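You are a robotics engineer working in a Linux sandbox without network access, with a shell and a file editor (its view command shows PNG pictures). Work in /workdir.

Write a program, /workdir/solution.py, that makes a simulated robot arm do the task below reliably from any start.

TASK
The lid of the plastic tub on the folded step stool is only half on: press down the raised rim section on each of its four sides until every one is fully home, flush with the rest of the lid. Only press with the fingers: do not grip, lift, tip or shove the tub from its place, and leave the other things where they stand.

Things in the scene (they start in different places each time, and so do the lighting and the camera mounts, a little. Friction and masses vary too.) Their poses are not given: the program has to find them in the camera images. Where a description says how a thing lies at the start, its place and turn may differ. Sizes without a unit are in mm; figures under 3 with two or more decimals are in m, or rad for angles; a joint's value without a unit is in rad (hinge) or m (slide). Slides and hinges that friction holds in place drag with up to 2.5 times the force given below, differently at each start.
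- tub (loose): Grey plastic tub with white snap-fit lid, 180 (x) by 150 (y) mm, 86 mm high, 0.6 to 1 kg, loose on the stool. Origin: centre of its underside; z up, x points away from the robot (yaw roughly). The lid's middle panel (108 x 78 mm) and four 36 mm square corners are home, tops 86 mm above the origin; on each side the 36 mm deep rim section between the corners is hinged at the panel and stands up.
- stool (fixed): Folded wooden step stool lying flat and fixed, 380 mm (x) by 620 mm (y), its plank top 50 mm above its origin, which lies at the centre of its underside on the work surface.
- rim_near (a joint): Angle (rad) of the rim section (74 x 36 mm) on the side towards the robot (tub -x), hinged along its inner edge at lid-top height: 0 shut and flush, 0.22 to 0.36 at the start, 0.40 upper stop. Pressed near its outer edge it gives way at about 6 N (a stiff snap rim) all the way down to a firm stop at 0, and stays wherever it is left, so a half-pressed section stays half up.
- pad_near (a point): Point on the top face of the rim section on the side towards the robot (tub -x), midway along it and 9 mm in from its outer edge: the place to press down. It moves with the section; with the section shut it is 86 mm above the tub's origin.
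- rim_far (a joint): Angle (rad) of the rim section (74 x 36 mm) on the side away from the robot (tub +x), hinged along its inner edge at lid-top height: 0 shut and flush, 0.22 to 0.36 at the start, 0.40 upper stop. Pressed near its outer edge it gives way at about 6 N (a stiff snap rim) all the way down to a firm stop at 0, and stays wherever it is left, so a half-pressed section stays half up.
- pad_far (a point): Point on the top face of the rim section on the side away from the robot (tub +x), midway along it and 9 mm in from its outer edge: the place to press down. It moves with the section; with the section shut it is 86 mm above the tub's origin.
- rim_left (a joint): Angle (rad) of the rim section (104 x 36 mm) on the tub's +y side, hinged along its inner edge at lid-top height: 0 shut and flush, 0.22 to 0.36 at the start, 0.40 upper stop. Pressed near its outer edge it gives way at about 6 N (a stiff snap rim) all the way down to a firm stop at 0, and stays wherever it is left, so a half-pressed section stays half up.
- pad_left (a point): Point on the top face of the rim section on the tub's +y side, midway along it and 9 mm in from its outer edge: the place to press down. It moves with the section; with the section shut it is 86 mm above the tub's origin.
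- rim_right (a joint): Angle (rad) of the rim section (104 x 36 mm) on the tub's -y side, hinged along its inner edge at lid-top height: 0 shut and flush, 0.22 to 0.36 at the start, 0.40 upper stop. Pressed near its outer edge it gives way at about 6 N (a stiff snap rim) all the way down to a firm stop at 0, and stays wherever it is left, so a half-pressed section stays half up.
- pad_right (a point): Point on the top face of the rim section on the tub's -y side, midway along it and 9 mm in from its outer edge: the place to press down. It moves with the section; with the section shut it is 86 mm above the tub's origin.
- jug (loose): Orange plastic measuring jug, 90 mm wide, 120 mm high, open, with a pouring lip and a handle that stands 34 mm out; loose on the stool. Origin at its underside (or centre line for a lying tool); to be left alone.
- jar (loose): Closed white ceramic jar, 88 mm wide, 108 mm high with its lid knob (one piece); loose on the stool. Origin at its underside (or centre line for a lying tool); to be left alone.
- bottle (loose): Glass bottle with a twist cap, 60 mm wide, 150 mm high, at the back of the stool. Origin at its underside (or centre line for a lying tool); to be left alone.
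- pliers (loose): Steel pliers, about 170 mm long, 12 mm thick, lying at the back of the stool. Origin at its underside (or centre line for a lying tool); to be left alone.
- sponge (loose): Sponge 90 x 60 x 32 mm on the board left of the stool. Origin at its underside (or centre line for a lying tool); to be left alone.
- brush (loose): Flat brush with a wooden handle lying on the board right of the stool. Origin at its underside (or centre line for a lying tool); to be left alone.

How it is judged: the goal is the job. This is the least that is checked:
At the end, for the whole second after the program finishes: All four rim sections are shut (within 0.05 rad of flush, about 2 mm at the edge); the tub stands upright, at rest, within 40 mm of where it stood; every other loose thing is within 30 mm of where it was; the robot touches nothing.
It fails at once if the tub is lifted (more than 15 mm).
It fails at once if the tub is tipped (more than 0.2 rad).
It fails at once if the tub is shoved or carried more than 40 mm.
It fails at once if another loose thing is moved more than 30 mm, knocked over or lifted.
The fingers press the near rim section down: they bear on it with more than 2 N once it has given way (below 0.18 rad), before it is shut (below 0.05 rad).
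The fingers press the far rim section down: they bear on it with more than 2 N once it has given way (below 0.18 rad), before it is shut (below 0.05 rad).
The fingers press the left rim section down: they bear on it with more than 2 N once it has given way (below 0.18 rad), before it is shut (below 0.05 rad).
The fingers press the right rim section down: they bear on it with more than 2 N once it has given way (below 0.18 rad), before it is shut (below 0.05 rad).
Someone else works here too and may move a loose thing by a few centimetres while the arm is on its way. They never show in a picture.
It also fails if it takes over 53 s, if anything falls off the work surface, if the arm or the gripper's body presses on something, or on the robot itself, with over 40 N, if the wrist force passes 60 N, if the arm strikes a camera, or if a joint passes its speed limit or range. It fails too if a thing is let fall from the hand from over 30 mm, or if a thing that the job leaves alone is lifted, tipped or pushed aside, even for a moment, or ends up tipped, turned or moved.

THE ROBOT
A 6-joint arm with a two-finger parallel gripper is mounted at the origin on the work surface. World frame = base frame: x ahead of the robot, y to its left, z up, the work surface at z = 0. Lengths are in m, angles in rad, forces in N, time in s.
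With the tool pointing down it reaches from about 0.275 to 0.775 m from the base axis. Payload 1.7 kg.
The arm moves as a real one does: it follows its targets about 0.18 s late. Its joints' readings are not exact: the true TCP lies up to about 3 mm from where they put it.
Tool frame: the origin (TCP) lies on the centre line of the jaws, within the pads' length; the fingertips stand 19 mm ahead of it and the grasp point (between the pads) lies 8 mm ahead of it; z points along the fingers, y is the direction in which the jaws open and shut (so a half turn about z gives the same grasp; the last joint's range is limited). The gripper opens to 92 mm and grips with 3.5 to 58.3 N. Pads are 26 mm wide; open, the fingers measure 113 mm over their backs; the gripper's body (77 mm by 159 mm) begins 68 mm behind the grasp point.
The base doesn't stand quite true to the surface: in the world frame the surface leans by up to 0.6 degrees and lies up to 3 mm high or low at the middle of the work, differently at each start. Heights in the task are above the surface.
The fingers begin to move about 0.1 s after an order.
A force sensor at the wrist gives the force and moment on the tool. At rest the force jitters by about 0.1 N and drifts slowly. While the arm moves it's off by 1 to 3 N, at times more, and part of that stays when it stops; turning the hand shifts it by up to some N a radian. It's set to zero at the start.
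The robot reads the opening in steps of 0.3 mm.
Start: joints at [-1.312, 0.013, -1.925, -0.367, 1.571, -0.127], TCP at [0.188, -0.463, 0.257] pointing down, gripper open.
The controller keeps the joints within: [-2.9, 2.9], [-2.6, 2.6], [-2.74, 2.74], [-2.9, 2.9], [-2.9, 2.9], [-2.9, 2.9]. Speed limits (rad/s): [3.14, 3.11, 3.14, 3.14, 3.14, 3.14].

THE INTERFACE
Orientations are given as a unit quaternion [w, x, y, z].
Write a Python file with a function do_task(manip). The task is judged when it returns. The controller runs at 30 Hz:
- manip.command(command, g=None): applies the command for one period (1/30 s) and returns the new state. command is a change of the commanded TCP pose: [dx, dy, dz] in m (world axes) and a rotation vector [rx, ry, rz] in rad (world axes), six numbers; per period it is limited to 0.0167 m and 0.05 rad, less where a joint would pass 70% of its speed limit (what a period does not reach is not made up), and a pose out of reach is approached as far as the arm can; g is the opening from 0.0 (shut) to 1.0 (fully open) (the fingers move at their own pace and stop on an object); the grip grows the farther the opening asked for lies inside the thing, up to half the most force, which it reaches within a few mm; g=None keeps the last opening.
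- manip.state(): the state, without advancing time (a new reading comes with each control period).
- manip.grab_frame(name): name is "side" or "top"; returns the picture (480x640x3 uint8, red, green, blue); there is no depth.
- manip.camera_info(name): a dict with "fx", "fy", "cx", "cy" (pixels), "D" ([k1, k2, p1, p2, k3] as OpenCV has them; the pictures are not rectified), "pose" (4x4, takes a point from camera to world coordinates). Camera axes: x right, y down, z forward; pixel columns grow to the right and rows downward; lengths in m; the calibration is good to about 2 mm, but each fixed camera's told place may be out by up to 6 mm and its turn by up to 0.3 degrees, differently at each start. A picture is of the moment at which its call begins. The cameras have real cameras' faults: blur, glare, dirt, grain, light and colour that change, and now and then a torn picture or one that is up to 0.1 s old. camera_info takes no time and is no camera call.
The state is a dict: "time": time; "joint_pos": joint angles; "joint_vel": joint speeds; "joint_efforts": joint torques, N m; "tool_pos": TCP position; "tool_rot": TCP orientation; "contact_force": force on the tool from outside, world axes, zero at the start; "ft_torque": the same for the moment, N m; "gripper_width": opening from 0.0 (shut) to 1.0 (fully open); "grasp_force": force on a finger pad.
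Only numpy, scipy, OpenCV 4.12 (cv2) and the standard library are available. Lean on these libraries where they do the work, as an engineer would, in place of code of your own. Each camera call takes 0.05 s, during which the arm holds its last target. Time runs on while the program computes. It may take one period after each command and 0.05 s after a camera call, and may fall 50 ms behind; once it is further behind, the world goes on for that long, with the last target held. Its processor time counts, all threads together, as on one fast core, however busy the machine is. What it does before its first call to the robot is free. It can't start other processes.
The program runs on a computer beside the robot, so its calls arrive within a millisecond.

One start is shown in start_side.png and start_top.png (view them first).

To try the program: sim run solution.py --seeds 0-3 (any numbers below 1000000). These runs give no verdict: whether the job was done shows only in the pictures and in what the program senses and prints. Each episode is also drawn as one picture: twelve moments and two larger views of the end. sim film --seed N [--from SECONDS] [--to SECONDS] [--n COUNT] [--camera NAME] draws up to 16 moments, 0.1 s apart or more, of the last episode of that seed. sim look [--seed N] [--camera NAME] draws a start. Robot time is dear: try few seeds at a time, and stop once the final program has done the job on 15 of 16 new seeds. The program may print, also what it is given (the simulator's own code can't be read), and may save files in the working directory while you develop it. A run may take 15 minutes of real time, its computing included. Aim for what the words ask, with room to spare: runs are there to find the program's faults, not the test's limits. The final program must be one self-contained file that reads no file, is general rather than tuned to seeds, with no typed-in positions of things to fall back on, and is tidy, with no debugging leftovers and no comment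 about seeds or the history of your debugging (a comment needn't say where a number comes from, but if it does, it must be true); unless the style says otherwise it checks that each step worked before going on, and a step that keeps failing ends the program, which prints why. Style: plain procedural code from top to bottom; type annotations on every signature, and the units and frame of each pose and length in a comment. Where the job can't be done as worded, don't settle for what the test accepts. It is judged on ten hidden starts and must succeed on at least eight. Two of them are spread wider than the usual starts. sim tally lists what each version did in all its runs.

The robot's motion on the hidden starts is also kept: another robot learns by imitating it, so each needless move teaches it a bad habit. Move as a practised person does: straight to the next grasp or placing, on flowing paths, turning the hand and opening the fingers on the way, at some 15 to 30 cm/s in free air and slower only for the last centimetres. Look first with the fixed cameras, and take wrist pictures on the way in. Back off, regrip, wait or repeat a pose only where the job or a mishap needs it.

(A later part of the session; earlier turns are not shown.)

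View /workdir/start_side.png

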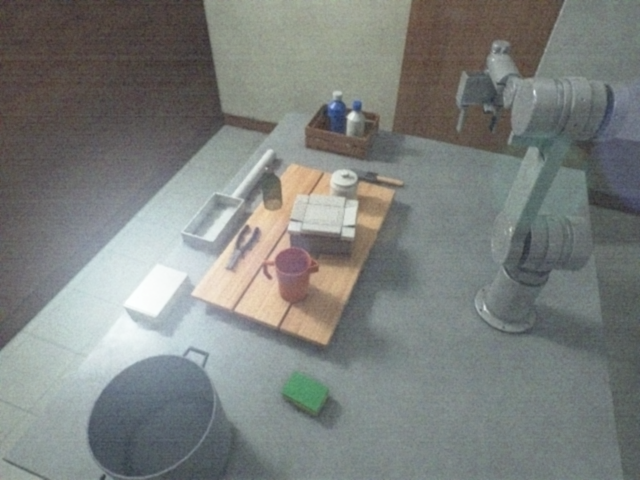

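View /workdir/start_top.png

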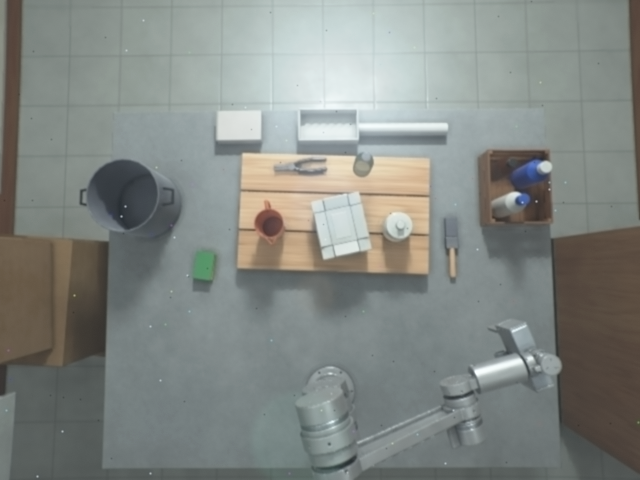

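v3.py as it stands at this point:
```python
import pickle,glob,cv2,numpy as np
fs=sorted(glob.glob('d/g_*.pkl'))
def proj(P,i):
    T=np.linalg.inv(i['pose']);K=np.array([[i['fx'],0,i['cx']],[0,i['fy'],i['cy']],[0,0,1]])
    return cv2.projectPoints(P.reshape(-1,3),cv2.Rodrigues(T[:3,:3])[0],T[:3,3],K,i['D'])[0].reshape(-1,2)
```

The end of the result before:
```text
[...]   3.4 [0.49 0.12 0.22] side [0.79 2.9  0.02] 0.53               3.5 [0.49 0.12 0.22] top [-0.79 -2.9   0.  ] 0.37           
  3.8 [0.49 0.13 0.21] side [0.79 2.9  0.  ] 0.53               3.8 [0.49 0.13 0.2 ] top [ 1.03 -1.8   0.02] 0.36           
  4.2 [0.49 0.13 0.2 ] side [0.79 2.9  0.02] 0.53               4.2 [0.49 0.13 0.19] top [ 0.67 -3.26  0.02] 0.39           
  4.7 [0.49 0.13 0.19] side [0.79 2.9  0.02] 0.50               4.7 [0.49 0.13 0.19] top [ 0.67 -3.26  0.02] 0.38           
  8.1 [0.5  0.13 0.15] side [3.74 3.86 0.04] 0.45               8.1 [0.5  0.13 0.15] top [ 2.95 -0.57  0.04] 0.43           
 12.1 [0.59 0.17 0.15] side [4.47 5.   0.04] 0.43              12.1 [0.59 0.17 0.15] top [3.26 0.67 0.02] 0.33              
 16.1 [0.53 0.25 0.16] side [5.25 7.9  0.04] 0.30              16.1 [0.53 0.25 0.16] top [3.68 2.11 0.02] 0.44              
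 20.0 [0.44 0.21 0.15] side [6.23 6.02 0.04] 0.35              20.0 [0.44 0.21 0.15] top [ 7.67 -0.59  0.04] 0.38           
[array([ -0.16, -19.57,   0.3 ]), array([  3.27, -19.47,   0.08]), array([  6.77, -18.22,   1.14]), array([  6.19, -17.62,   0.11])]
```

```bash
cd /workdir; cat > solution.py <<'E'
"""Press the four raised rim sections of the tub's lid home with the shut fingertips.

The lid is found by matching its outline and seams in both fixed cameras, and is looked at again
before each press. A section is home when it has been felt to give way and then to meet a firm
stop at the height of the lid.

Lengths are in m, angles in rad, forces in N, times in s. A "lid pose" is [x, y, yaw] of the
lid's centre in the world frame. The "tub frame" has its origin there and its axes along the lid.
"""
from dataclasses import dataclass
from typing import Any

import cv2
import numpy as np
from scipy.interpolate import CubicHermiteSpline
from scipy.spatial.transform import Rotation

# The lid (m).
LID_Z = 0.050 + 0.086                  # world height of its top: stool plus tub
LID_HALF = np.array([0.090, 0.075])    # half size, tub frame
PANEL_HALF = np.array([0.054, 0.039])  # half size of the middle panel, tub frame
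SKIRT = 0.014                          # depth of its white edge below the top
RIM_RISE = 0.010                       # usual height of a raised section's edge above the top
PAD_INSET = 0.010                      # the fingertips press this far in from the outer edge
# Outward direction of each section (tub frame), in pressing order from the arm's starting side.
RIMS = {"right": (0, -1), "far": (1, 0), "left": (0, 1), "near": (-1, 0)}

# Vision.
CAMERAS = ("top", "side")
WORK_CENTRE = np.array([0.52, 0.0, 0.0])  # lid pose in the middle of the region searched
WORK_REACH = (0.33, 0.48)                 # half size of that region (m)
COARSE, FINE = 0.003, 0.0015              # pixel sizes on the lid's plane (m)
FOUND_SCORE = 0.35                        # least match score for a search of the whole region
SEEN_SCORE = 0.24                         # least match score near a known pose
SIDE_WEIGHT = 0.4                         # share of the oblique camera in the fused pose

# Motion. Heights are of the TCP in the world frame (m), speeds in m/s.
PERIOD = 1 / 30
FRAME_TIME = 0.05
FLUSH_Z = LID_Z + 0.019    # the fingertips rest on the shut lid
GATE_Z = FLUSH_Z + 0.075   # the fingertips pass above everything on the stool
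HOVER = 0.019              # above flush: clear of a raised section
CRUISE_SPEED = 0.22        # mean speed of the approach
LIFT_SPEED = 0.15
PRESS_SPEED = 0.022
UP = np.array([0.0, 0.0, 1.0])

# Pressing.
TOUCH_FORCE = 2.5          # N: the fingers bear on something
STOP_FORCE = 16.0          # N: least force at the firm stop
STOP_RISE = 5.0            # N: least rise of the force from giving way to the firm stop
MAX_FORCE = 30.0           # N: never press on beyond this
MIN_TRAVEL = 0.0035        # m: a raised section gives way by more than this
LID_Z_DOUBT = 0.009        # m: doubt about the lid's height before it has been felt
FELT_Z_DOUBT = 0.003       # m: and afterwards
ATTEMPTS = 3


class StepFailed(Exception):
    """A step kept failing; the message says why."""


@dataclass
class Hand:
    """The commanded motion of the hand, which points straight down."""
    pos: np.ndarray  # TCP position, world frame (m)
    vel: np.ndarray  # TCP velocity, world frame (m/s)
    yaw: float       # heading of the tool's x axis, world frame (rad)


@dataclass
class View:
    """A picture prepared for matching."""
    image: np.ndarray       # log of the blue channel, in which the lid stands out from the wood
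    camera: dict[str, Any]  # its calibration
    bias: np.ndarray        # lid pose as this camera sees it, less the fused lid pose


def turn(yaw: float) -> np.ndarray:
    """Return the 2x2 rotation by yaw (rad)."""
    return np.array([[np.cos(yaw), -np.sin(yaw)], [np.sin(yaw), np.cos(yaw)]])


def take_view(manip: Any, name: str, bias: np.ndarray) -> View:
    """Take a picture with the named camera; bias is as in View."""
    blue = manip.grab_frame(name)[..., 2].astype(np.float32)
    return View(np.log(blue + 10), manip.camera_info(name), bias)


def rectify(view: View, pose: np.ndarray, half: np.ndarray, step: float) -> np.ndarray:
    """Resample a view on the lid's plane, half (pixels of step m) each way round a lid pose.

    Rows run along tub x and columns along tub y.
    """
    camera, axes = view.camera, turn(pose[2])
    corner = pose[:2] - axes @ (half * step)
    pixel_to_world = np.array([[*axes[:, 1] * step, 0, 0], [*axes[:, 0] * step, 0, 0], [*corner, LID_Z, 1]]).T
    pixel_to_camera = (np.linalg.inv(camera["pose"]) @ pixel_to_world)[:3]
    intrinsics = np.array([[camera["fx"], 0, camera["cx"]], [0, camera["fy"], camera["cy"]], [0, 0, 1]])
    size = (2 * int(half[1]) + 1, 2 * int(half[0]) + 1)
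    maps = cv2.initUndistortRectifyMap(intrinsics, np.asarray(camera["D"]), np.linalg.inv(pixel_to_camera),
                                       np.eye(3), size, cv2.CV_32FC1)
    return cv2.remap(view.image, *maps, cv2.INTER_LINEAR, borderMode=cv2.BORDER_REPLICATE)


def lid_marks(view: View, pose: np.ndarray) -> list[tuple[int, float, np.ndarray]]:
    """List where the outline and the seams of a lid at a lid pose appear on the lid's plane.

    Each mark is (feature layer of score_map, weight, [x, y] in the tub frame in m).
    """
    eye_world = view.camera["pose"][:3, 3]
    eye = turn(pose[2]).T @ (eye_world[:2] - pose[:2])  # tub frame
    marks = []
    for outward in map(np.array, RIMS.values()):
        axis = int(outward[1] != 0)
        faces_camera = outward @ eye > LID_HALF[axis]
        for along in np.arange(0.009 - LID_HALF[1 - axis], LID_HALF[1 - axis] - 0.005, 0.012):
            shift = np.abs(outward[::-1]) * along
            edge = outward * LID_HALF + shift
            height = RIM_RISE * (abs(along) < PANEL_HALF[1 - axis]) - SKIRT * faces_camera
            parallax = (edge - eye) * height / (eye_world[2] - LID_Z - height)
            marks.append((axis, -float(outward[axis]), edge + parallax))
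            marks.append((2 + axis, 0.7, outward * PANEL_HALF + shift))
    return marks


def score_map(view: View, pose: np.ndarray, span: np.ndarray, step: float) -> np.ndarray:
    """Score every shift of a lid pose by up to span pixels (of step m) along tub x and y.

    Each mark's vote is bounded, so glare, shadow or the arm over part of the lid does little harm.
    """
    border = np.ceil((LID_HALF + 0.03) / step).astype(int)
    flat = cv2.GaussianBlur(rectify(view, pose, border + span, step), (0, 0), 0.002 / step)
    per_mm = 0.001 / step
    slopes = [cv2.Sobel(flat, -1, *order, scale=per_mm / 8) for order in ((0, 1), (1, 0))]
    bends = [cv2.Sobel(flat, -1, *order, scale=per_mm ** 2 / 4) for order in ((0, 2), (2, 0))]
    steepness = cv2.magnitude(*slopes)
    edge_scale = steepness + 0.02
    seam_scale = cv2.magnitude(*bends) + 0.3 * steepness + 0.002
    layers = [slope / edge_scale for slope in slopes] + [bend / seam_scale for bend in bends]
    marks = lid_marks(view, pose)
    total = np.zeros(2 * span + 1, np.float32)
    for layer, weight, point in marks:
        row, col = border + np.round(point / step).astype(int)
        total += weight * layers[layer][row:row + total.shape[0], col:col + total.shape[1]]
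    return total / len(marks)


def search(views: list[View], guess: np.ndarray, reach: tuple[float, float], turns: np.ndarray,
           step: float) -> tuple[np.ndarray, float]:
    """Return the best lid pose and its score, within reach (m, tub frame) and turns (rad) of a guess."""
    span = np.ceil(np.array(reach) / step).astype(int)
    best_pose, best_score = guess, -np.inf
    for angle in turns:
        pose = guess + [0, 0, angle]
        scores = sum(score_map(view, pose + view.bias, span, step) for view in views) / len(views)
        _, score, _, (col, row) = cv2.minMaxLoc(scores)
        if score > best_score:
            best_pose = pose + [*turn(pose[2]) @ (([row, col] - span) * step), 0]
            best_score = score
    return best_pose, best_score


def locate(views: list[View], guess: np.ndarray, reach: float) -> tuple[np.ndarray, float]:
    """Return the lid pose and its score, searching coarse to fine within reach (m) of a guess."""
    pose, _ = search(views, guess, (reach, reach), np.linspace(-0.375, 0.375, 11), COARSE)
    return search(views, pose, (0.006, 0.006), np.linspace(-0.04, 0.04, 5), FINE)


def find_lid(manip: Any) -> tuple[np.ndarray, list[np.ndarray]]:
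    """Return the lid pose fused from both cameras, and each camera's bias (see View)."""
    for _ in range(ATTEMPTS):
        top, side = (take_view(manip, name, np.zeros(3)) for name in CAMERAS)
        rough, _ = search([top], WORK_CENTRE, WORK_REACH, np.linspace(-0.9, 0.9, 25), COARSE)
        top_pose, top_score = locate([top], rough, 0.006)
        side_pose, side_score = locate([side], top_pose, 0.024)
        side_agrees = side_score > SEEN_SCORE and abs(side_pose[2] - top_pose[2]) < 0.1
        if top_score > FOUND_SCORE:
            side_pose = side_pose if side_agrees else top_pose
            pose = top_pose + SIDE_WEIGHT * (side_pose - top_pose)
            return pose, [top_pose - pose, side_pose - pose]
    raise StepFailed("the tub's lid cannot be found in the pictures")


def advance(manip: Any, hand: Hand, pos: np.ndarray, yaw: float) -> dict[str, Any]:
    """Command a TCP position (m) and heading (rad), world frame, for one period, fingers shut."""
    state = manip.command(np.array([*(pos - hand.pos), 0.0, 0.0, yaw - hand.yaw]), 0.0)
    hand.pos, hand.yaw = pos, yaw
    return state


def sweep(manip: Any, hand: Hand, goal: np.ndarray, velocity: np.ndarray, yaw: float, duration: float) -> None:
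    """Carry the motion on in a smooth curve to a TCP goal (m), velocity (m/s) and heading (rad), world frame."""
    count = int(np.ceil(duration / PERIOD))
    curve = CubicHermiteSpline([0, count * PERIOD], [[*hand.pos, hand.yaw], [*goal, yaw]],
                               [[*hand.vel, 0], [*velocity, 0]])
    for point in curve(np.arange(1, count + 1) * PERIOD):
        advance(manip, hand, point[:3], point[3])
    hand.vel = velocity


def glance(manip: Any, hand: Hand, lid: np.ndarray, biases: list[np.ndarray]) -> np.ndarray:
    """Update the lid pose from both cameras while the hand coasts on; keep it if the lid is hidden."""
    views = []
    for name, bias in zip(CAMERAS, biases):
        advance(manip, hand, hand.pos + hand.vel * (PERIOD + FRAME_TIME), hand.yaw)
        views.append(take_view(manip, name, bias))
    pose, score = locate(views, lid, 0.066)
    return pose if score > SEEN_SCORE else lid


def over_pad(lid: np.ndarray, rim: str, z: float) -> np.ndarray:
    """Return the world point (m) at height z (m) over the place to press on a section, for a lid pose."""
    return np.array([*lid[:2] + turn(lid[2]) @ (RIMS[rim] * (LID_HALF - PAD_INSET)), z])


def approach(manip: Any, hand: Hand, lid: np.ndarray, rim: str) -> None:
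    """Cross above the other things to just short of a section, turning the hand to the lid pose."""
    pad = over_pad(lid, rim, GATE_Z)
    heading = (pad - hand.pos) * [1, 1, 0]
    distance = np.linalg.norm(heading)
    heading /= distance
    sweep(manip, hand, pad - 0.05 * heading, 0.12 * heading - 0.04 * UP, lid[2], distance / CRUISE_SPEED)


def press(manip: Any, hand: Hand, pad: np.ndarray, floor: float) -> tuple[float | None, float]:
    """Press down on a pad (m, world frame) until something stops the fingers, at most to TCP height floor (m).

    Return the world TCP height at the stop (m; None if there was none) and how far it gave way (m).
    The hand is left set to rise.
    """
    state = manip.state()
    unloaded = state["contact_force"][2]
    heights, loads = [], []  # TCP height (m) and force (N) throughout the present contact
    stop_z, travel = None, 0.0
    while stop_z is None and state["tool_pos"][2] > floor and hand.pos[2] > floor - 0.012:
        steer = np.zeros(2) if loads else 0.3 * (pad - hand.pos)[:2]
        state = advance(manip, hand, hand.pos + [*steer, -PRESS_SPEED * PERIOD], hand.yaw)
        z, load = state["tool_pos"][2], state["contact_force"][2] - unloaded
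        if load < TOUCH_FORCE:
            heights, loads = [], []
            continue
        heights.append(z)
        loads.append(load)
        travel = heights[0] - z
        stalled = travel > MIN_TRAVEL and heights[-2] - z < 0.4 * PRESS_SPEED * PERIOD
        if load > MAX_FORCE or (stalled and load > max(STOP_FORCE, np.median(loads) + STOP_RISE)):
            stop_z = z
    hand.vel = LIFT_SPEED * UP
    return stop_z, travel


def shut_rim(manip: Any, hand: Hand, lid: np.ndarray, biases: list[np.ndarray], rim: str,
             stops: list[float]) -> tuple[np.ndarray, float]:
    """Go to a section and press it home; stops are the world TCP heights (m) felt on those already shut.

    Return the updated lid pose and the world TCP height at this section's stop (m).
    """
    flush, doubt = (np.mean(stops), FELT_Z_DOUBT) if stops else (FLUSH_Z, LID_Z_DOUBT)
    hover = flush + HOVER + doubt / 2
    sinking = -PRESS_SPEED * UP
    gave_way = False
    for attempt in range(ATTEMPTS):
        sweep(manip, hand, over_pad(lid, rim, hover), sinking, lid[2], 0.75)
        lid = glance(manip, hand, lid, biases)
        pad = over_pad(lid, rim, hover)
        if np.linalg.norm((pad - hand.pos)[:2]) > 0.008:  # the tub has been moved
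            sweep(manip, hand, pad, sinking, lid[2], 0.5)
        stop_z, travel = press(manip, hand, pad, flush - doubt - 0.001)
        gave_way = gave_way or travel > MIN_TRAVEL
        if stop_z is None:
            fault = "the fingers met no firm stop"
        elif stop_z > flush + doubt:
            fault = f"the fingers stopped {1000 * (stop_z - flush):.1f} mm above the lid"
        elif not gave_way and attempt == 0:
            fault = "nothing gave way under the fingers"
        else:
            print(f"{rim} rim is home: it gave way by {1000 * travel:.1f} mm, stop at TCP z = {1000 * stop_z:.1f} mm")
            return lid, stop_z
        print(f"{rim} rim, attempt {attempt + 1}: {fault}")
    raise StepFailed(f"the {rim} rim section will not shut: {fault}")


def do_task(manip: Any) -> None:
    """Find the lid, press its four sections home one after another, and lift the hand clear."""
    cv2.setNumThreads(1)
    state = manip.state()
    tool_x = Rotation.from_quat(state["tool_rot"], scalar_first=True).apply([1, 0, 0])
    hand = Hand(np.array(state["tool_pos"]), np.zeros(3), float(np.arctan2(tool_x[1], tool_x[0])))
    try:
        lid, biases = find_lid(manip)
        approach(manip, hand, lid, next(iter(RIMS)))
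        lid = glance(manip, hand, lid, biases)
        stops: list[float] = []
        for rim in RIMS:
            lid, stop_z = shut_rim(manip, hand, lid, biases, rim, stops)
            stops.append(stop_z)
        print("All four rim sections are home.")
    except StepFailed as failure:
        print(f"Stopped: {failure}.")
    if hand.pos[2] < GATE_Z:
        sweep(manip, hand, np.array([*hand.pos[:2], GATE_Z]), np.zeros(3), hand.yaw, 0.7)
E
cat > hook.py <<'E'

import pickle,time
_do,_loc,_press=do_task,locate,press
_L=dict(log=[],fr=[],press=[])
def locate(v,g,r):
    p,s=_loc(v,g,r);print(f"  t={_L['m'].state()['time']:.1f} loc {np.round(p,3)} d={np.round((p-g)*[1e3,1e3,1],2)} s={s:.2f}");return p,s
def press(m,h,pad,fl):
    a=len(_L['log']);r=_press(m,h,pad,fl);_L['press'].append((a,len(_L['log']),pad));return r
class _W:
    def __init__(s,m):s.m=m;s.state=m.state;s.camera_info=m.camera_info
    def command(s,c,g=None):
        st=s.m.command(c,g);_L['log'].append((np.array(c),st));return st
    def grab_frame(s,n):
        t=s.m.state()['time'];f=s.m.grab_frame(n);_L['fr'].append((n,t,f));return f
def do_task(m):
    _L['m']=m;w=_W(m);_do(w)
    for _ in range(8):w.command(np.zeros(6))
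    for c in CAMERAS:w.grab_frame(c)
    _L['cams']={c:m.camera_info(c) for c in CAMERAS};del _L['m']
    n='d/r_%d.pkl'%time.time_ns();print(n);pickle.dump(_L,open(n,'wb'))
E
cat solution.py hook.py > dev.py; sim run dev.py --seeds 6-11
```

```text
seed 6: ran (14.72 s, 0.33 s of it while the program computed)
  peaks (forces smoothed over 0.04 s; joint_speed as a share of its limit): {'wrist_N': 22.58, 'joint_speed': 0.25}
  printed:
      t=0.3 loc [0.501 0.295 0.13 ] d=[-1.49 -0.19 -0.02] s=0.59
      t=0.3 loc [0.507 0.297 0.13 ] d=[5.75 2.27 0.  ] s=0.57
      t=4.0 loc [0.504 0.295 0.13 ] d=[0. 0. 0.] s=0.53
      t=4.9 loc [0.504 0.295 0.13 ] d=[0. 0. 0.] s=0.45
    right rim is home: it gave way by 12.2 mm, stop at TCP z = 157.0 mm
      t=7.0 loc [0.503 0.298 0.13 ] d=[-0.39  2.97  0.  ] s=0.34
    far rim is home: it gave way by 9.6 mm, stop at TCP z = 156.9 mm
      t=9.2 loc [0.503 0.298 0.15 ] d=[0.   0.   0.02] s=0.39
    left rim is home: it gave way by 10.0 mm, stop at TCP z = 157.6 mm
      t=11.3 loc [0.502 0.298 0.15 ] d=[-1.48 -0.22  0.  ] s=0.46
    near rim is home: it gave way by 11.8 mm, stop at TCP z = 157.7 mm
    All four rim sections are home.
    d/r_1799213294266636778.pkl
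seed 7: ran (12.97 s, 0.17 s of it while the program computed)
  peaks (forces smoothed over 0.04 s; joint_speed as a share of its limit): {'wrist_N': 23.58, 'joint_speed': 0.2}
  printed:
      t=0.3 loc [ 0.508 -0.168 -0.02 ] d=[ 0.    0.   -0.02] s=0.58
      t=0.3 loc [ 0.513 -0.164 -0.02 ] d=[4.59 4.41 0.  ] s=0.42
      t=2.2 loc [ 0.51  -0.166 -0.02 ] d=[0. 0. 0.] s=0.48
      t=3.2 loc [ 0.51  -0.166 -0.04 ] d=[ 0.    0.   -0.02] s=0.40
    right rim is home: it gave way by 7.4 mm, stop at TCP z = 153.8 mm
      t=5.4 loc [ 0.511 -0.165 -0.   ] d=[1.5  1.5  0.04] s=0.29
    far rim is home: it gave way by 8.2 mm, stop at TCP z = 154.8 mm
      t=7.4 loc [ 0.51  -0.165 -0.   ] d=[-1.5  0.   0. ] s=0.32
    left rim is home: it gave way by 9.5 mm, stop at TCP z = 154.7 mm
      t=9.5 loc [ 0.51  -0.168 -0.   ] d=[ 0. -3.  0.] s=0.38
    near rim is home: it gave way by 11.0 mm, stop at TCP z = 153.7 mm
    All four rim sections are home.
    d/r_1799213293267964247.pkl
seed 8: ran (14.47 s, 0.24 s of it while the program computed)
  peaks (forces smoothed over 0.04 s; joint_speed as a share of its limit): {'wrist_N': 26.7, 'joint_speed': 0.24}
  printed:
      t=0.3 loc [0.486 0.222 0.15 ] d=[0. 0. 0.] s=0.56
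      t=0.3 loc [0.484 0.218 0.15 ] d=[-2.29 -4.9   0.  ] s=0.49
      t=3.6 loc [0.485 0.221 0.15 ] d=[0. 0. 0.] s=0.49
      t=4.6 loc [0.485 0.221 0.15 ] d=[0. 0. 0.] s=0.41
    right rim is home: it gave way by 9.4 mm, stop at TCP z = 153.8 mm
      t=6.8 loc [0.486 0.224 0.17 ] d=[1.03 3.22 0.02] s=0.31
    far rim is home: it gave way by 8.0 mm, stop at TCP z = 153.8 mm
      t=8.9 loc [0.486 0.224 0.17 ] d=[0. 0. 0.] s=0.36
    left rim is home: it gave way by 8.3 mm, stop at TCP z = 154.0 mm
      t=11.0 loc [0.486 0.224 0.17 ] d=[0. 0. 0.] s=0.38
    near rim is home: it gave way by 9.1 mm, stop at TCP z = 154.0 mm
    All four rim sections are home.
    d/r_1799213294447449317.pkl
seed 9: ran (14.18 s, 0.28 s of it while the program computed)
  peaks (forces smoothed over 0.04 s; joint_speed as a share of its limit): {'wrist_N': 20.5, 'joint_speed': 0.22}
  printed:
      t=0.3 loc [0.598 0.046 0.3  ] d=[-1.43 -0.44  0.  ] s=0.52
      t=0.3 loc [0.591 0.061 0.32 ] d=[-7.77 14.87  0.02] s=0.45
      t=3.3 loc [0.595 0.052 0.308] d=[0. 0. 0.] s=0.45
      t=4.3 loc [0.595 0.052 0.308] d=[0. 0. 0.] s=0.37
    right rim is home: it gave way by 7.7 mm, stop at TCP z = 153.2 mm
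      t=6.5 loc [0.596 0.054 0.328] d=[0.99 1.92 0.02] s=0.30
    far rim is home: it gave way by 8.5 mm, stop at TCP z = 152.4 mm
      t=8.6 loc [0.596 0.054 0.328] d=[0. 0. 0.] s=0.32
    left rim is home: it gave way by 7.8 mm, stop at TCP z = 152.9 mm
      t=10.8 loc [0.596 0.054 0.328] d=[0. 0. 0.] s=0.31
    near rim is home: it gave way by 10.9 mm, stop at TCP z = 153.4 mm
    All four rim sections are home.
    d/r_1799213294503356454.pkl
seed 10: ran (13.98 s, 0.28 s of it while the program computed)
  peaks (forces smoothed over 0.04 s; joint_speed as a share of its limit): {'wrist_N': 21.99, 'joint_speed': 0.21}
  printed:
      t=0.3 loc [0.538 0.108 0.28 ] d=[-1.03 -1.86 -0.02] s=0.60
      t=0.3 loc [0.538 0.115 0.28 ] d=[-0.63  7.62  0.  ] s=0.51
      t=3.3 loc [0.538 0.111 0.28 ] d=[0. 0. 0.] s=0.50
      t=4.2 loc [0.538 0.111 0.28 ] d=[0. 0. 0.] s=0.43
    right rim is home: it gave way by 8.9 mm, stop at TCP z = 155.7 mm
      t=6.4 loc [0.538 0.112 0.3  ] d=[-0.39  1.45  0.02] s=0.32
    far rim is home: it gave way by 7.9 mm, stop at TCP z = 155.8 mm
      t=8.5 loc [0.539 0.114 0.3  ] d=[0.99 1.88 0.  ] s=0.38
    left rim is home: it gave way by 8.4 mm, stop at TCP z = 156.4 mm
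      t=10.6 loc [0.539 0.113 0.3  ] d=[ 0.44 -1.43  0.  ] s=0.39
    near rim is home: it gave way by 8.8 mm, stop at TCP z = 156.2 mm
    All four rim sections are home.
    d/r_1799213306448223152.pkl
seed 11: ran (12.85 s, 0.18 s of it while the program computed)
  peaks (forces smoothed over 0.04 s; joint_speed as a share of its limit): {'wrist_N': 23.55, 'joint_speed': 0.2}
  printed:
      t=0.2 loc [ 0.494 -0.184 -0.45 ] d=[0. 0. 0.] s=0.52
      t=0.2 loc [ 0.506 -0.183 -0.47 ] d=[12.08  0.86 -0.02] s=0.41
      t=2.0 loc [ 0.499 -0.184 -0.458] d=[0. 0. 0.] s=0.40
      t=3.0 loc [ 0.499 -0.184 -0.458] d=[0. 0. 0.] s=0.40
    right rim is home: it gave way by 8.7 mm, stop at TCP z = 152.3 mm
      t=5.3 loc [ 0.502 -0.182 -0.438] d=[2.68 2.05 0.02] s=0.23
    far rim is home: it gave way by 8.0 mm, stop at TCP z = 152.8 mm
      t=7.3 loc [ 0.5   -0.182 -0.438] d=[0.69 1.33 0.02] s=0.26
    left rim is home: it gave way by 10.6 mm, stop at TCP z = 152.2 mm
      t=9.4 loc [ 0.498 -0.182 -0.438] d=[-1.36  0.64  0.  ] s=0.26
    near rim is home: it gave way by 9.8 mm, stop at TCP z = 151.7 mm
    All four rim sections are home.
    d/r_1799213306219661125.pkl
seed 6 drawn, picture: /workdir/pics/film_21_6.png
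seed 7 drawn, picture: /workdir/pics/film_21_7.png
seed 8 drawn, picture: /workdir/pics/film_21_8.png
seed 9 drawn, picture: /workdir/pics/film_21_9.png
seed 10 drawn, picture: /workdir/pics/film_21_10.png
seed 11 drawn, picture: /workdir/pics/film_21_11.png
6 run
```

```bash
cd /workdir; cat > chk.py <<'E'
import pickle,glob,sys,numpy as np,cv2
import solution as S
from v3 import proj
fs=sorted(glob.glob('d/r_*.pkl'))[-int(sys.argv[1]):]
rows=[];cv=np.full((200*len(fs),1600,3),255,'uint8');rng=np.random.default_rng(0)
for i,f in enumerate(fs):
    L=pickle.load(open(f,'rb'));C=L['cams'];fr=L['fr']
    c=np.mean([p[2] for p in L['press'][-4:]],0);c[2]=.13
    u,v=proj(c,C['side'])[0].astype(int);r=[]
    for k in(1,-1):r.append(cv2.resize(fr[k][2][v-42:v+42,u-58:u+58,::-1],(348,252),interpolation=cv2.INTER_CUBIC))
    a,b=(fr[k][2][110:300,170:470].mean(2) for k in(0,-2))
    r.append(cv2.resize(np.dstack([a,a,b*np.median(a)/np.median(b)]).clip(0,255).astype('uint8'),(300,252)))
    rows.append(np.hstack(r))
    t=np.array([s['time'] for _,s in L['log']]);P=np.array([s['tool_pos'] for _,s in L['log']]);F=np.array([s['contact_force'] for _,s in L['log']])
    sp=np.r_[0,np.linalg.norm(np.diff(P,axis=0),axis=1)/np.diff(t)]
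    for y,col in((sp*500,(255,0,0)),(F[:,2]*6,(0,0,255)),((P[:,2]-.15)*1500,(0,150,0))):
        cv2.polylines(cv,[np.c_[t*100,200*i+185-y].astype('int32')],0,col)
    if len(sys.argv)>2:
      mk=lambda k,b:S.View(np.log(fr[k][2][...,2].astype('f')+10),C[fr[k][0]],b)
      z=np.zeros(3);tp,_=S.locate([mk(0,z)],S.search([mk(0,z)],S.WORK_CENTRE,S.WORK_REACH,np.linspace(-.9,.9,25),.003)[0],.006);sd,_=S.locate([mk(1,z)],tp,.024);p=.6*tp+.4*sd
      o=[]
      for k in range(2,len(fr)-2,2):
        V=[mk(k,tp-p),mk(k+1,sd-p)];ru=0;tr=0
        for an in np.linspace(-.375,.375,11):
            m=sum(S.score_map(w,p+[0,0,an]+w.bias,np.array([35,35]),.003) for w in V)/2;tr=max(tr,m[31:40,31:40].max());m[31:40,31:40]=0;ru=max(ru,m.max())
        e=max(np.linalg.norm((S.locate(V,p+rng.uniform(-1,1,3)*[.04,.04,.25],.066)[0]-p)[:2]) for _ in range(6))
        o.append(f'{tr:.2f}/{ru:.2f} e{e*1e3:.0f}')
      print(f[-12:],o)
if len(rows)%2:rows.append(rows[0]*0)
cv2.imwrite('d/c.png',np.vstack([np.hstack(rows[i:i+2]) for i in range(0,len(rows),2)]));cv2.imwrite('d/p.png',cv)
E
python3 chk.py 6 1
```

View /workdir/d/c.png

View /workdir/d/p.png

```text
67964247.pkl ['0.48/0.25 e1', '0.40/0.23 e1', '0.28/0.18 e2', '0.29/0.19 e2', '0.37/0.23 e2']
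66636778.pkl ['0.53/0.28 e1', '0.45/0.24 e1', '0.33/0.22 e4', '0.37/0.21 e4', '0.44/0.25 e3']
47449317.pkl ['0.48/0.25 e1', '0.40/0.23 e2', '0.29/0.21 e3', '0.33/0.21 e3', '0.35/0.25 e4']
03356454.pkl ['0.44/0.26 e1', '0.36/0.21 e1', '0.28/0.20 e3', '0.28/0.20 e3', '0.29/0.24 e2']
19661125.pkl ['0.39/0.21 e1', '0.39/0.23 e1', '0.22/0.15 e4', '0.26/0.16 e2', '0.24/0.16 e2']
48223152.pkl ['0.50/0.27 e1', '0.43/0.25 e1', '0.31/0.21 e3', '0.35/0.26 e3', '0.39/0.26 e3']
```

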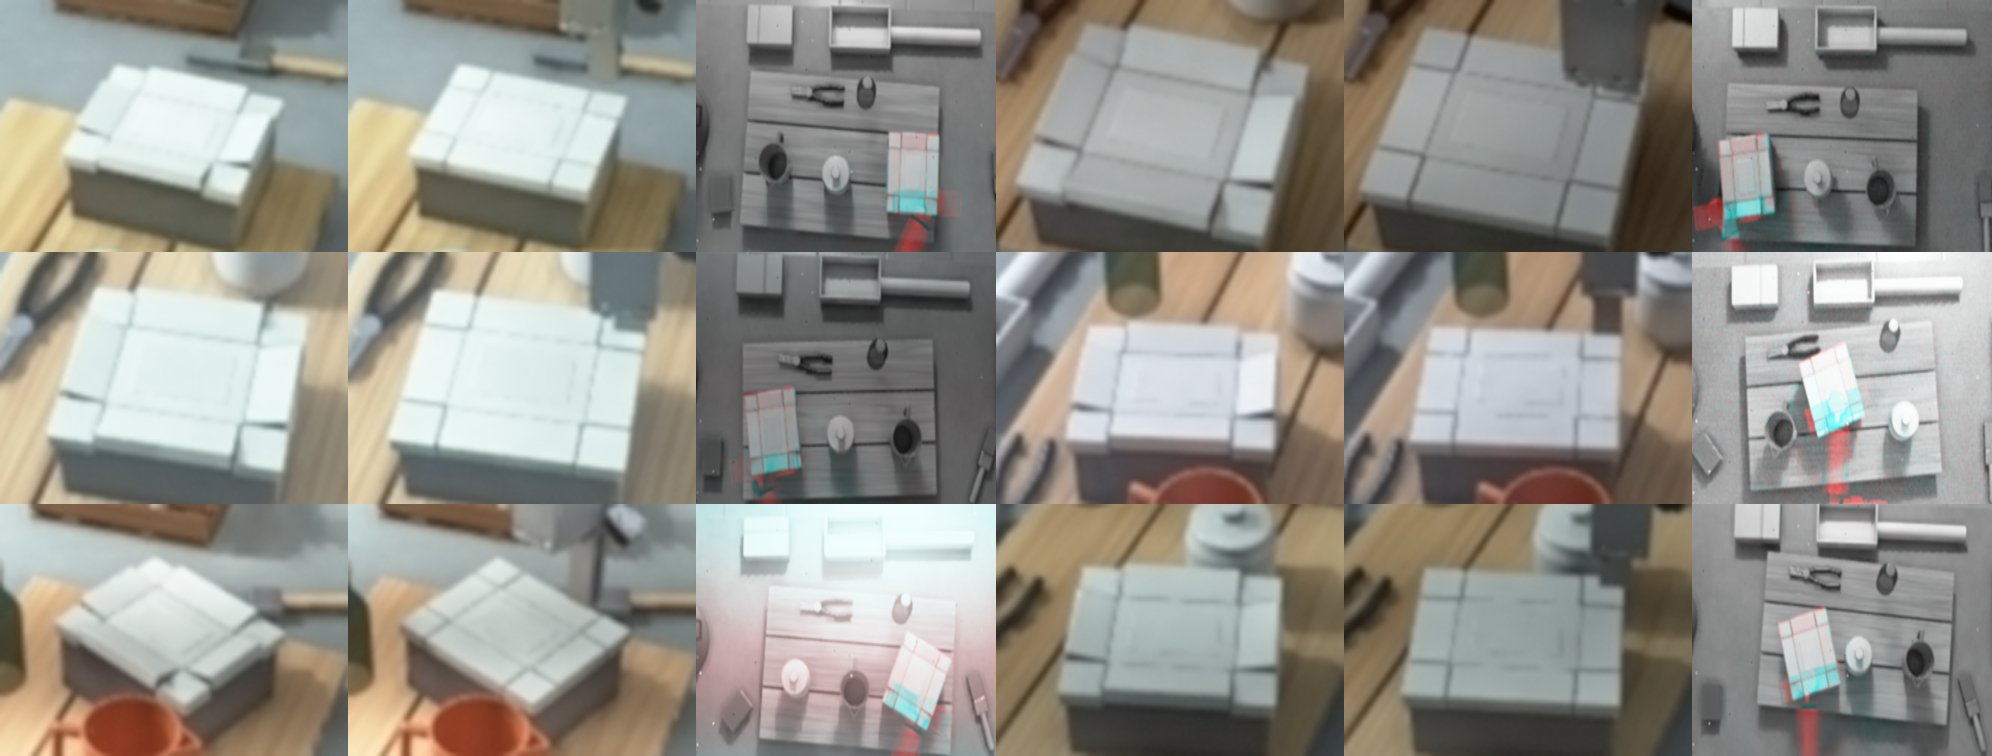

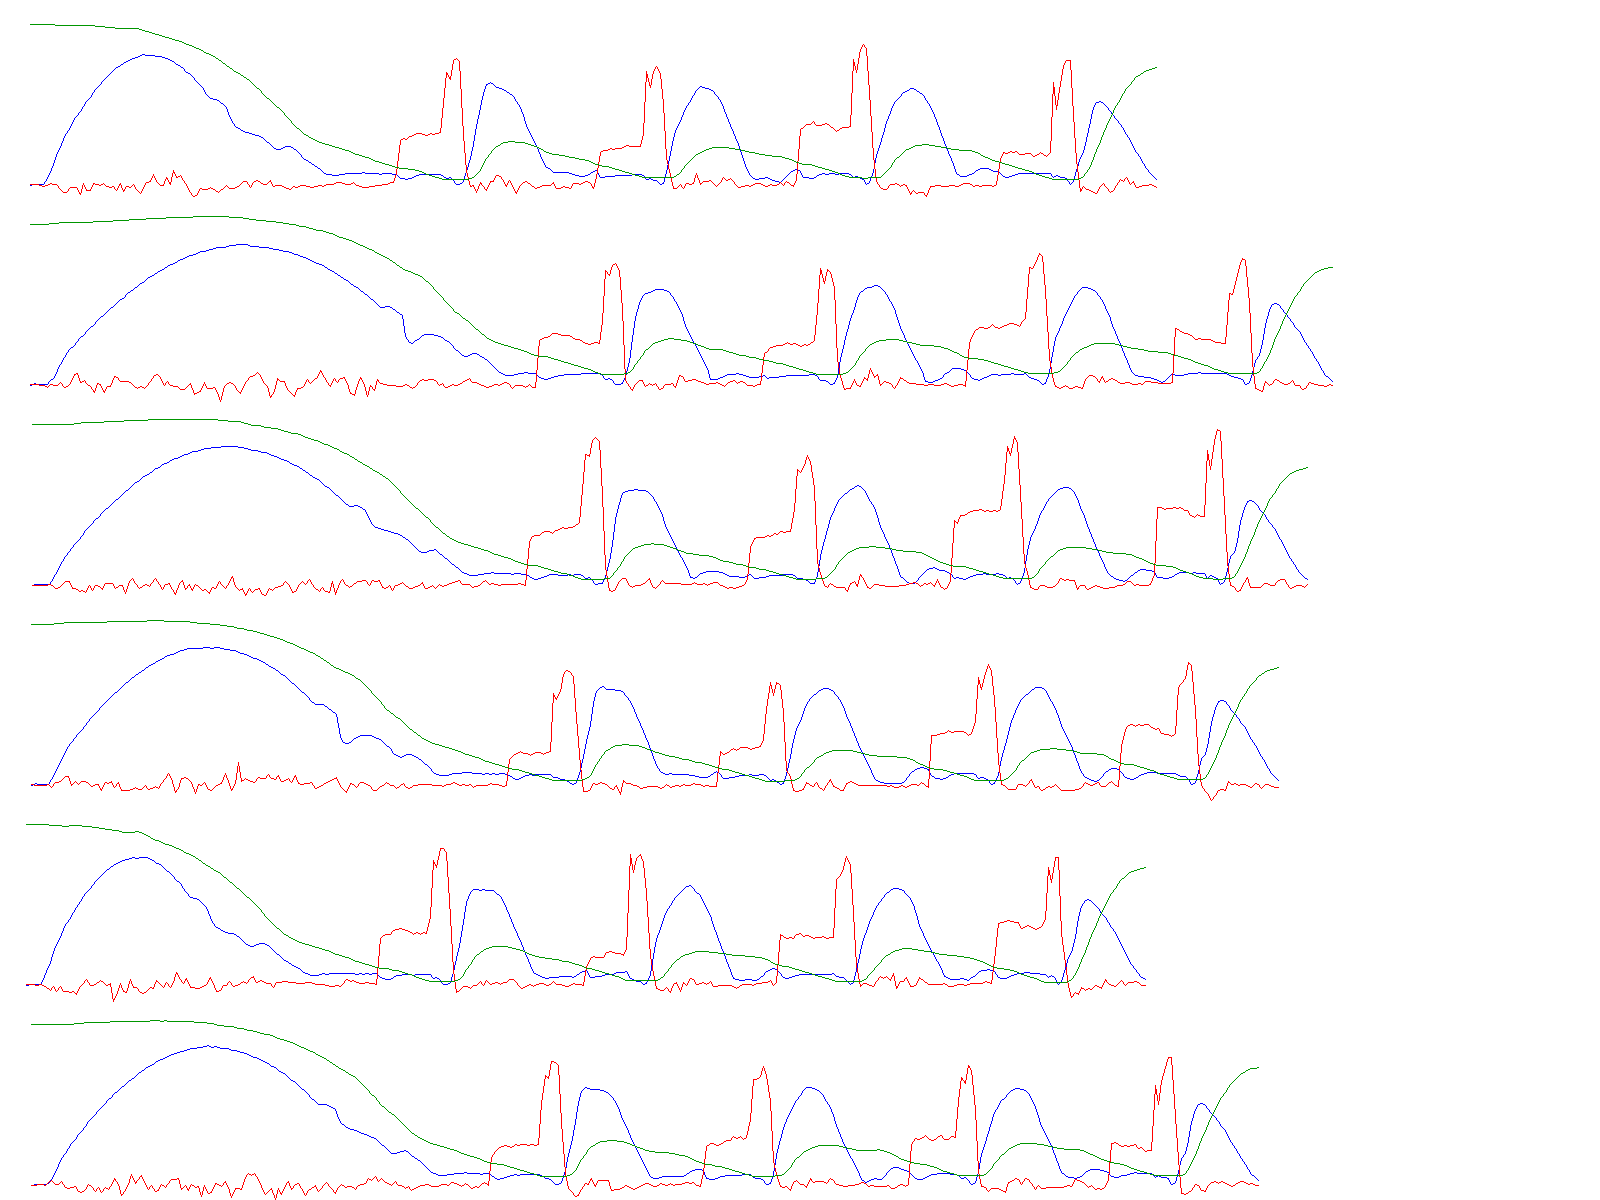

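```bash
cd /workdir; python3 - <<'E'
s=open('solution.py').read()
def rep(a,b):
    global s
    assert s.count(a)==1,a
    s=s.replace(a,b)
rep('''def locate(views''','''def refine(views: list[View], guess: np.ndarray) -> tuple[np.ndarray, float]:
    """Return the best lid pose within a few mm of a guess, and its score."""
    return search(views, guess, (0.006, 0.006), np.linspace(-0.04, 0.04, 5), FINE)


def locate(views''')
rep('''    return search(views, pose, (0.006, 0.006), np.linspace(-0.04, 0.04, 5), FINE)''','''    return refine(views, pose)''')
rep('''    pose, score = locate(views, lid, 0.066)
''','''    pose, score = refine(views, lid)
    if score < SURE_SCORE:
        moved_pose, moved_score = locate(views, lid, 0.066)
        if moved_score > score + MOVED_MARGIN:
            pose, score = moved_pose, moved_score
''')
rep('''FOUND_SCORE = 0.35                        # least match score for a search of the whole region
SEEN_SCORE = 0.24                         # least match score near a known pose
''','''SURE_SCORE = 0.35                         # match score above which it is surely the lid
SEEN_SCORE = 0.24                         # least match score near a known pose
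MOVED_MARGIN = 0.05                       # how much better another pose must match to be believed
''')
rep('FOUND_SCORE','SURE_SCORE')
rep('''    unloaded = state["contact_force"][2]
    heights, loads = [], []  # TCP height (m) and force (N) throughout the present contact
''','''    unloaded = [state["contact_force"][2]]  # upward force readings (N) out of contact
    heights, loads = [], []                 # TCP height (m) and force (N) throughout the present contact
''')
rep('''[2] - unloaded
        if load < TOUCH_FORCE:
''','''[2] - np.median(unloaded)
        if load < TOUCH_FORCE:
            unloaded.append(state["contact_force"][2])
''')
rep('''        elif not gave_way and attempt == 0:
''','''        elif not gave_way and attempt == 0:  # firm and flush again after a fresh look means already shut
''')
open('solution.py','w').write(s)
h=open('hook.py').read()
h=h.replace('_do,_loc,_press=do_task,locate,press','_do,_gl,_press=do_task,glance,press')
a=h.index('def locate');b=h.index('def press')
h=h[:a]+'''def glance(m,h,l,b):
    p=_gl(m,h,l,b);d=(p-l)*[1e3,1e3,1]
    if np.hypot(*d[:2])>5:print(f"  t={m.state()['time']:.1f} MOVED {np.round(d,2)}")
    return p
'''+h[b:]
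open('hook.py','w').write(h)
E
for v in "A:0.03,0.025,0.2:0" "B:0.0,-0.03,0:2" "C:0.02,0.03,0:2"; do IFS=: read n off blind <<<"$v"
(cat solution.py hook.py; cat <<E
_f,_g2,_n=find_lid,glance,[0]
def find_lid(m):
    p,b=_f(m);return p+[$off],b
def glance(m,h,l,b):
    _n[0]+=1
    return l if _n[0]<=$blind else _g2(m,h,l,b)
E
) > inj$n.py; done
sim run injA.py --seeds 3 | grep -v drawn; sim run injB.py --seeds 8| grep -v drawn; sim run injC.py --seeds 4| grep -v drawn
```

```text
seed 3: ran (13.27 s, 0.37 s of it while the program computed)
  peaks (forces smoothed over 0.04 s; joint_speed as a share of its limit): {'wrist_N': 24.41, 'joint_speed': 0.2}
  printed:
      t=2.3 MOVED [-30.19 -25.35  -0.18]
    right rim is home: it gave way by 8.9 mm, stop at TCP z = 150.8 mm
    far rim is home: it gave way by 8.5 mm, stop at TCP z = 151.8 mm
    left rim is home: it gave way by 10.2 mm, stop at TCP z = 151.0 mm
    near rim is home: it gave way by 11.7 mm, stop at TCP z = 150.0 mm
    All four rim sections are home.
    d/r_1799213394464912245.pkl
1 run
seed 8: ran (17.42 s, 0.33 s of it while the program computed)
  peaks (forces smoothed over 0.04 s; joint_speed as a share of its limit): {'wrist_N': 26.65, 'joint_speed': 0.23}
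  printed:
    right rim, attempt 1: the fingers met no firm stop
      t=6.8 MOVED [-3.000e-02  3.034e+01  0.000e+00]
    right rim is home: it gave way by 9.5 mm, stop at TCP z = 153.9 mm
    far rim is home: it gave way by 7.9 mm, stop at TCP z = 153.9 mm
    left rim is home: it gave way by 8.4 mm, stop at TCP z = 154.0 mm
    near rim is home: it gave way by 9.1 mm, stop at TCP z = 154.1 mm
    All four rim sections are home.
    d/r_1799213413277145904.pkl
1 run
seed 4: ran (16.72 s, 0.33 s of it while the program computed)
  peaks (forces smoothed over 0.04 s; joint_speed as a share of its limit): {'wrist_N': 36.63, 'joint_speed': 0.2}
  printed:
    right rim, attempt 1: nothing gave way under the fingers
      t=6.2 MOVED [-18.57 -30.32   0.  ]
    right rim is home: it gave way by 10.0 mm, stop at TCP z = 157.1 mm
    far rim is home: it gave way by 8.4 mm, stop at TCP z = 156.8 mm
    left rim is home: it gave way by 11.6 mm, stop at TCP z = 156.9 mm
    near rim is home: it gave way by 10.3 mm, stop at TCP z = 157.2 mm
    All four rim sections are home.
    d/r_1799213431617875281.pkl
1 run
```

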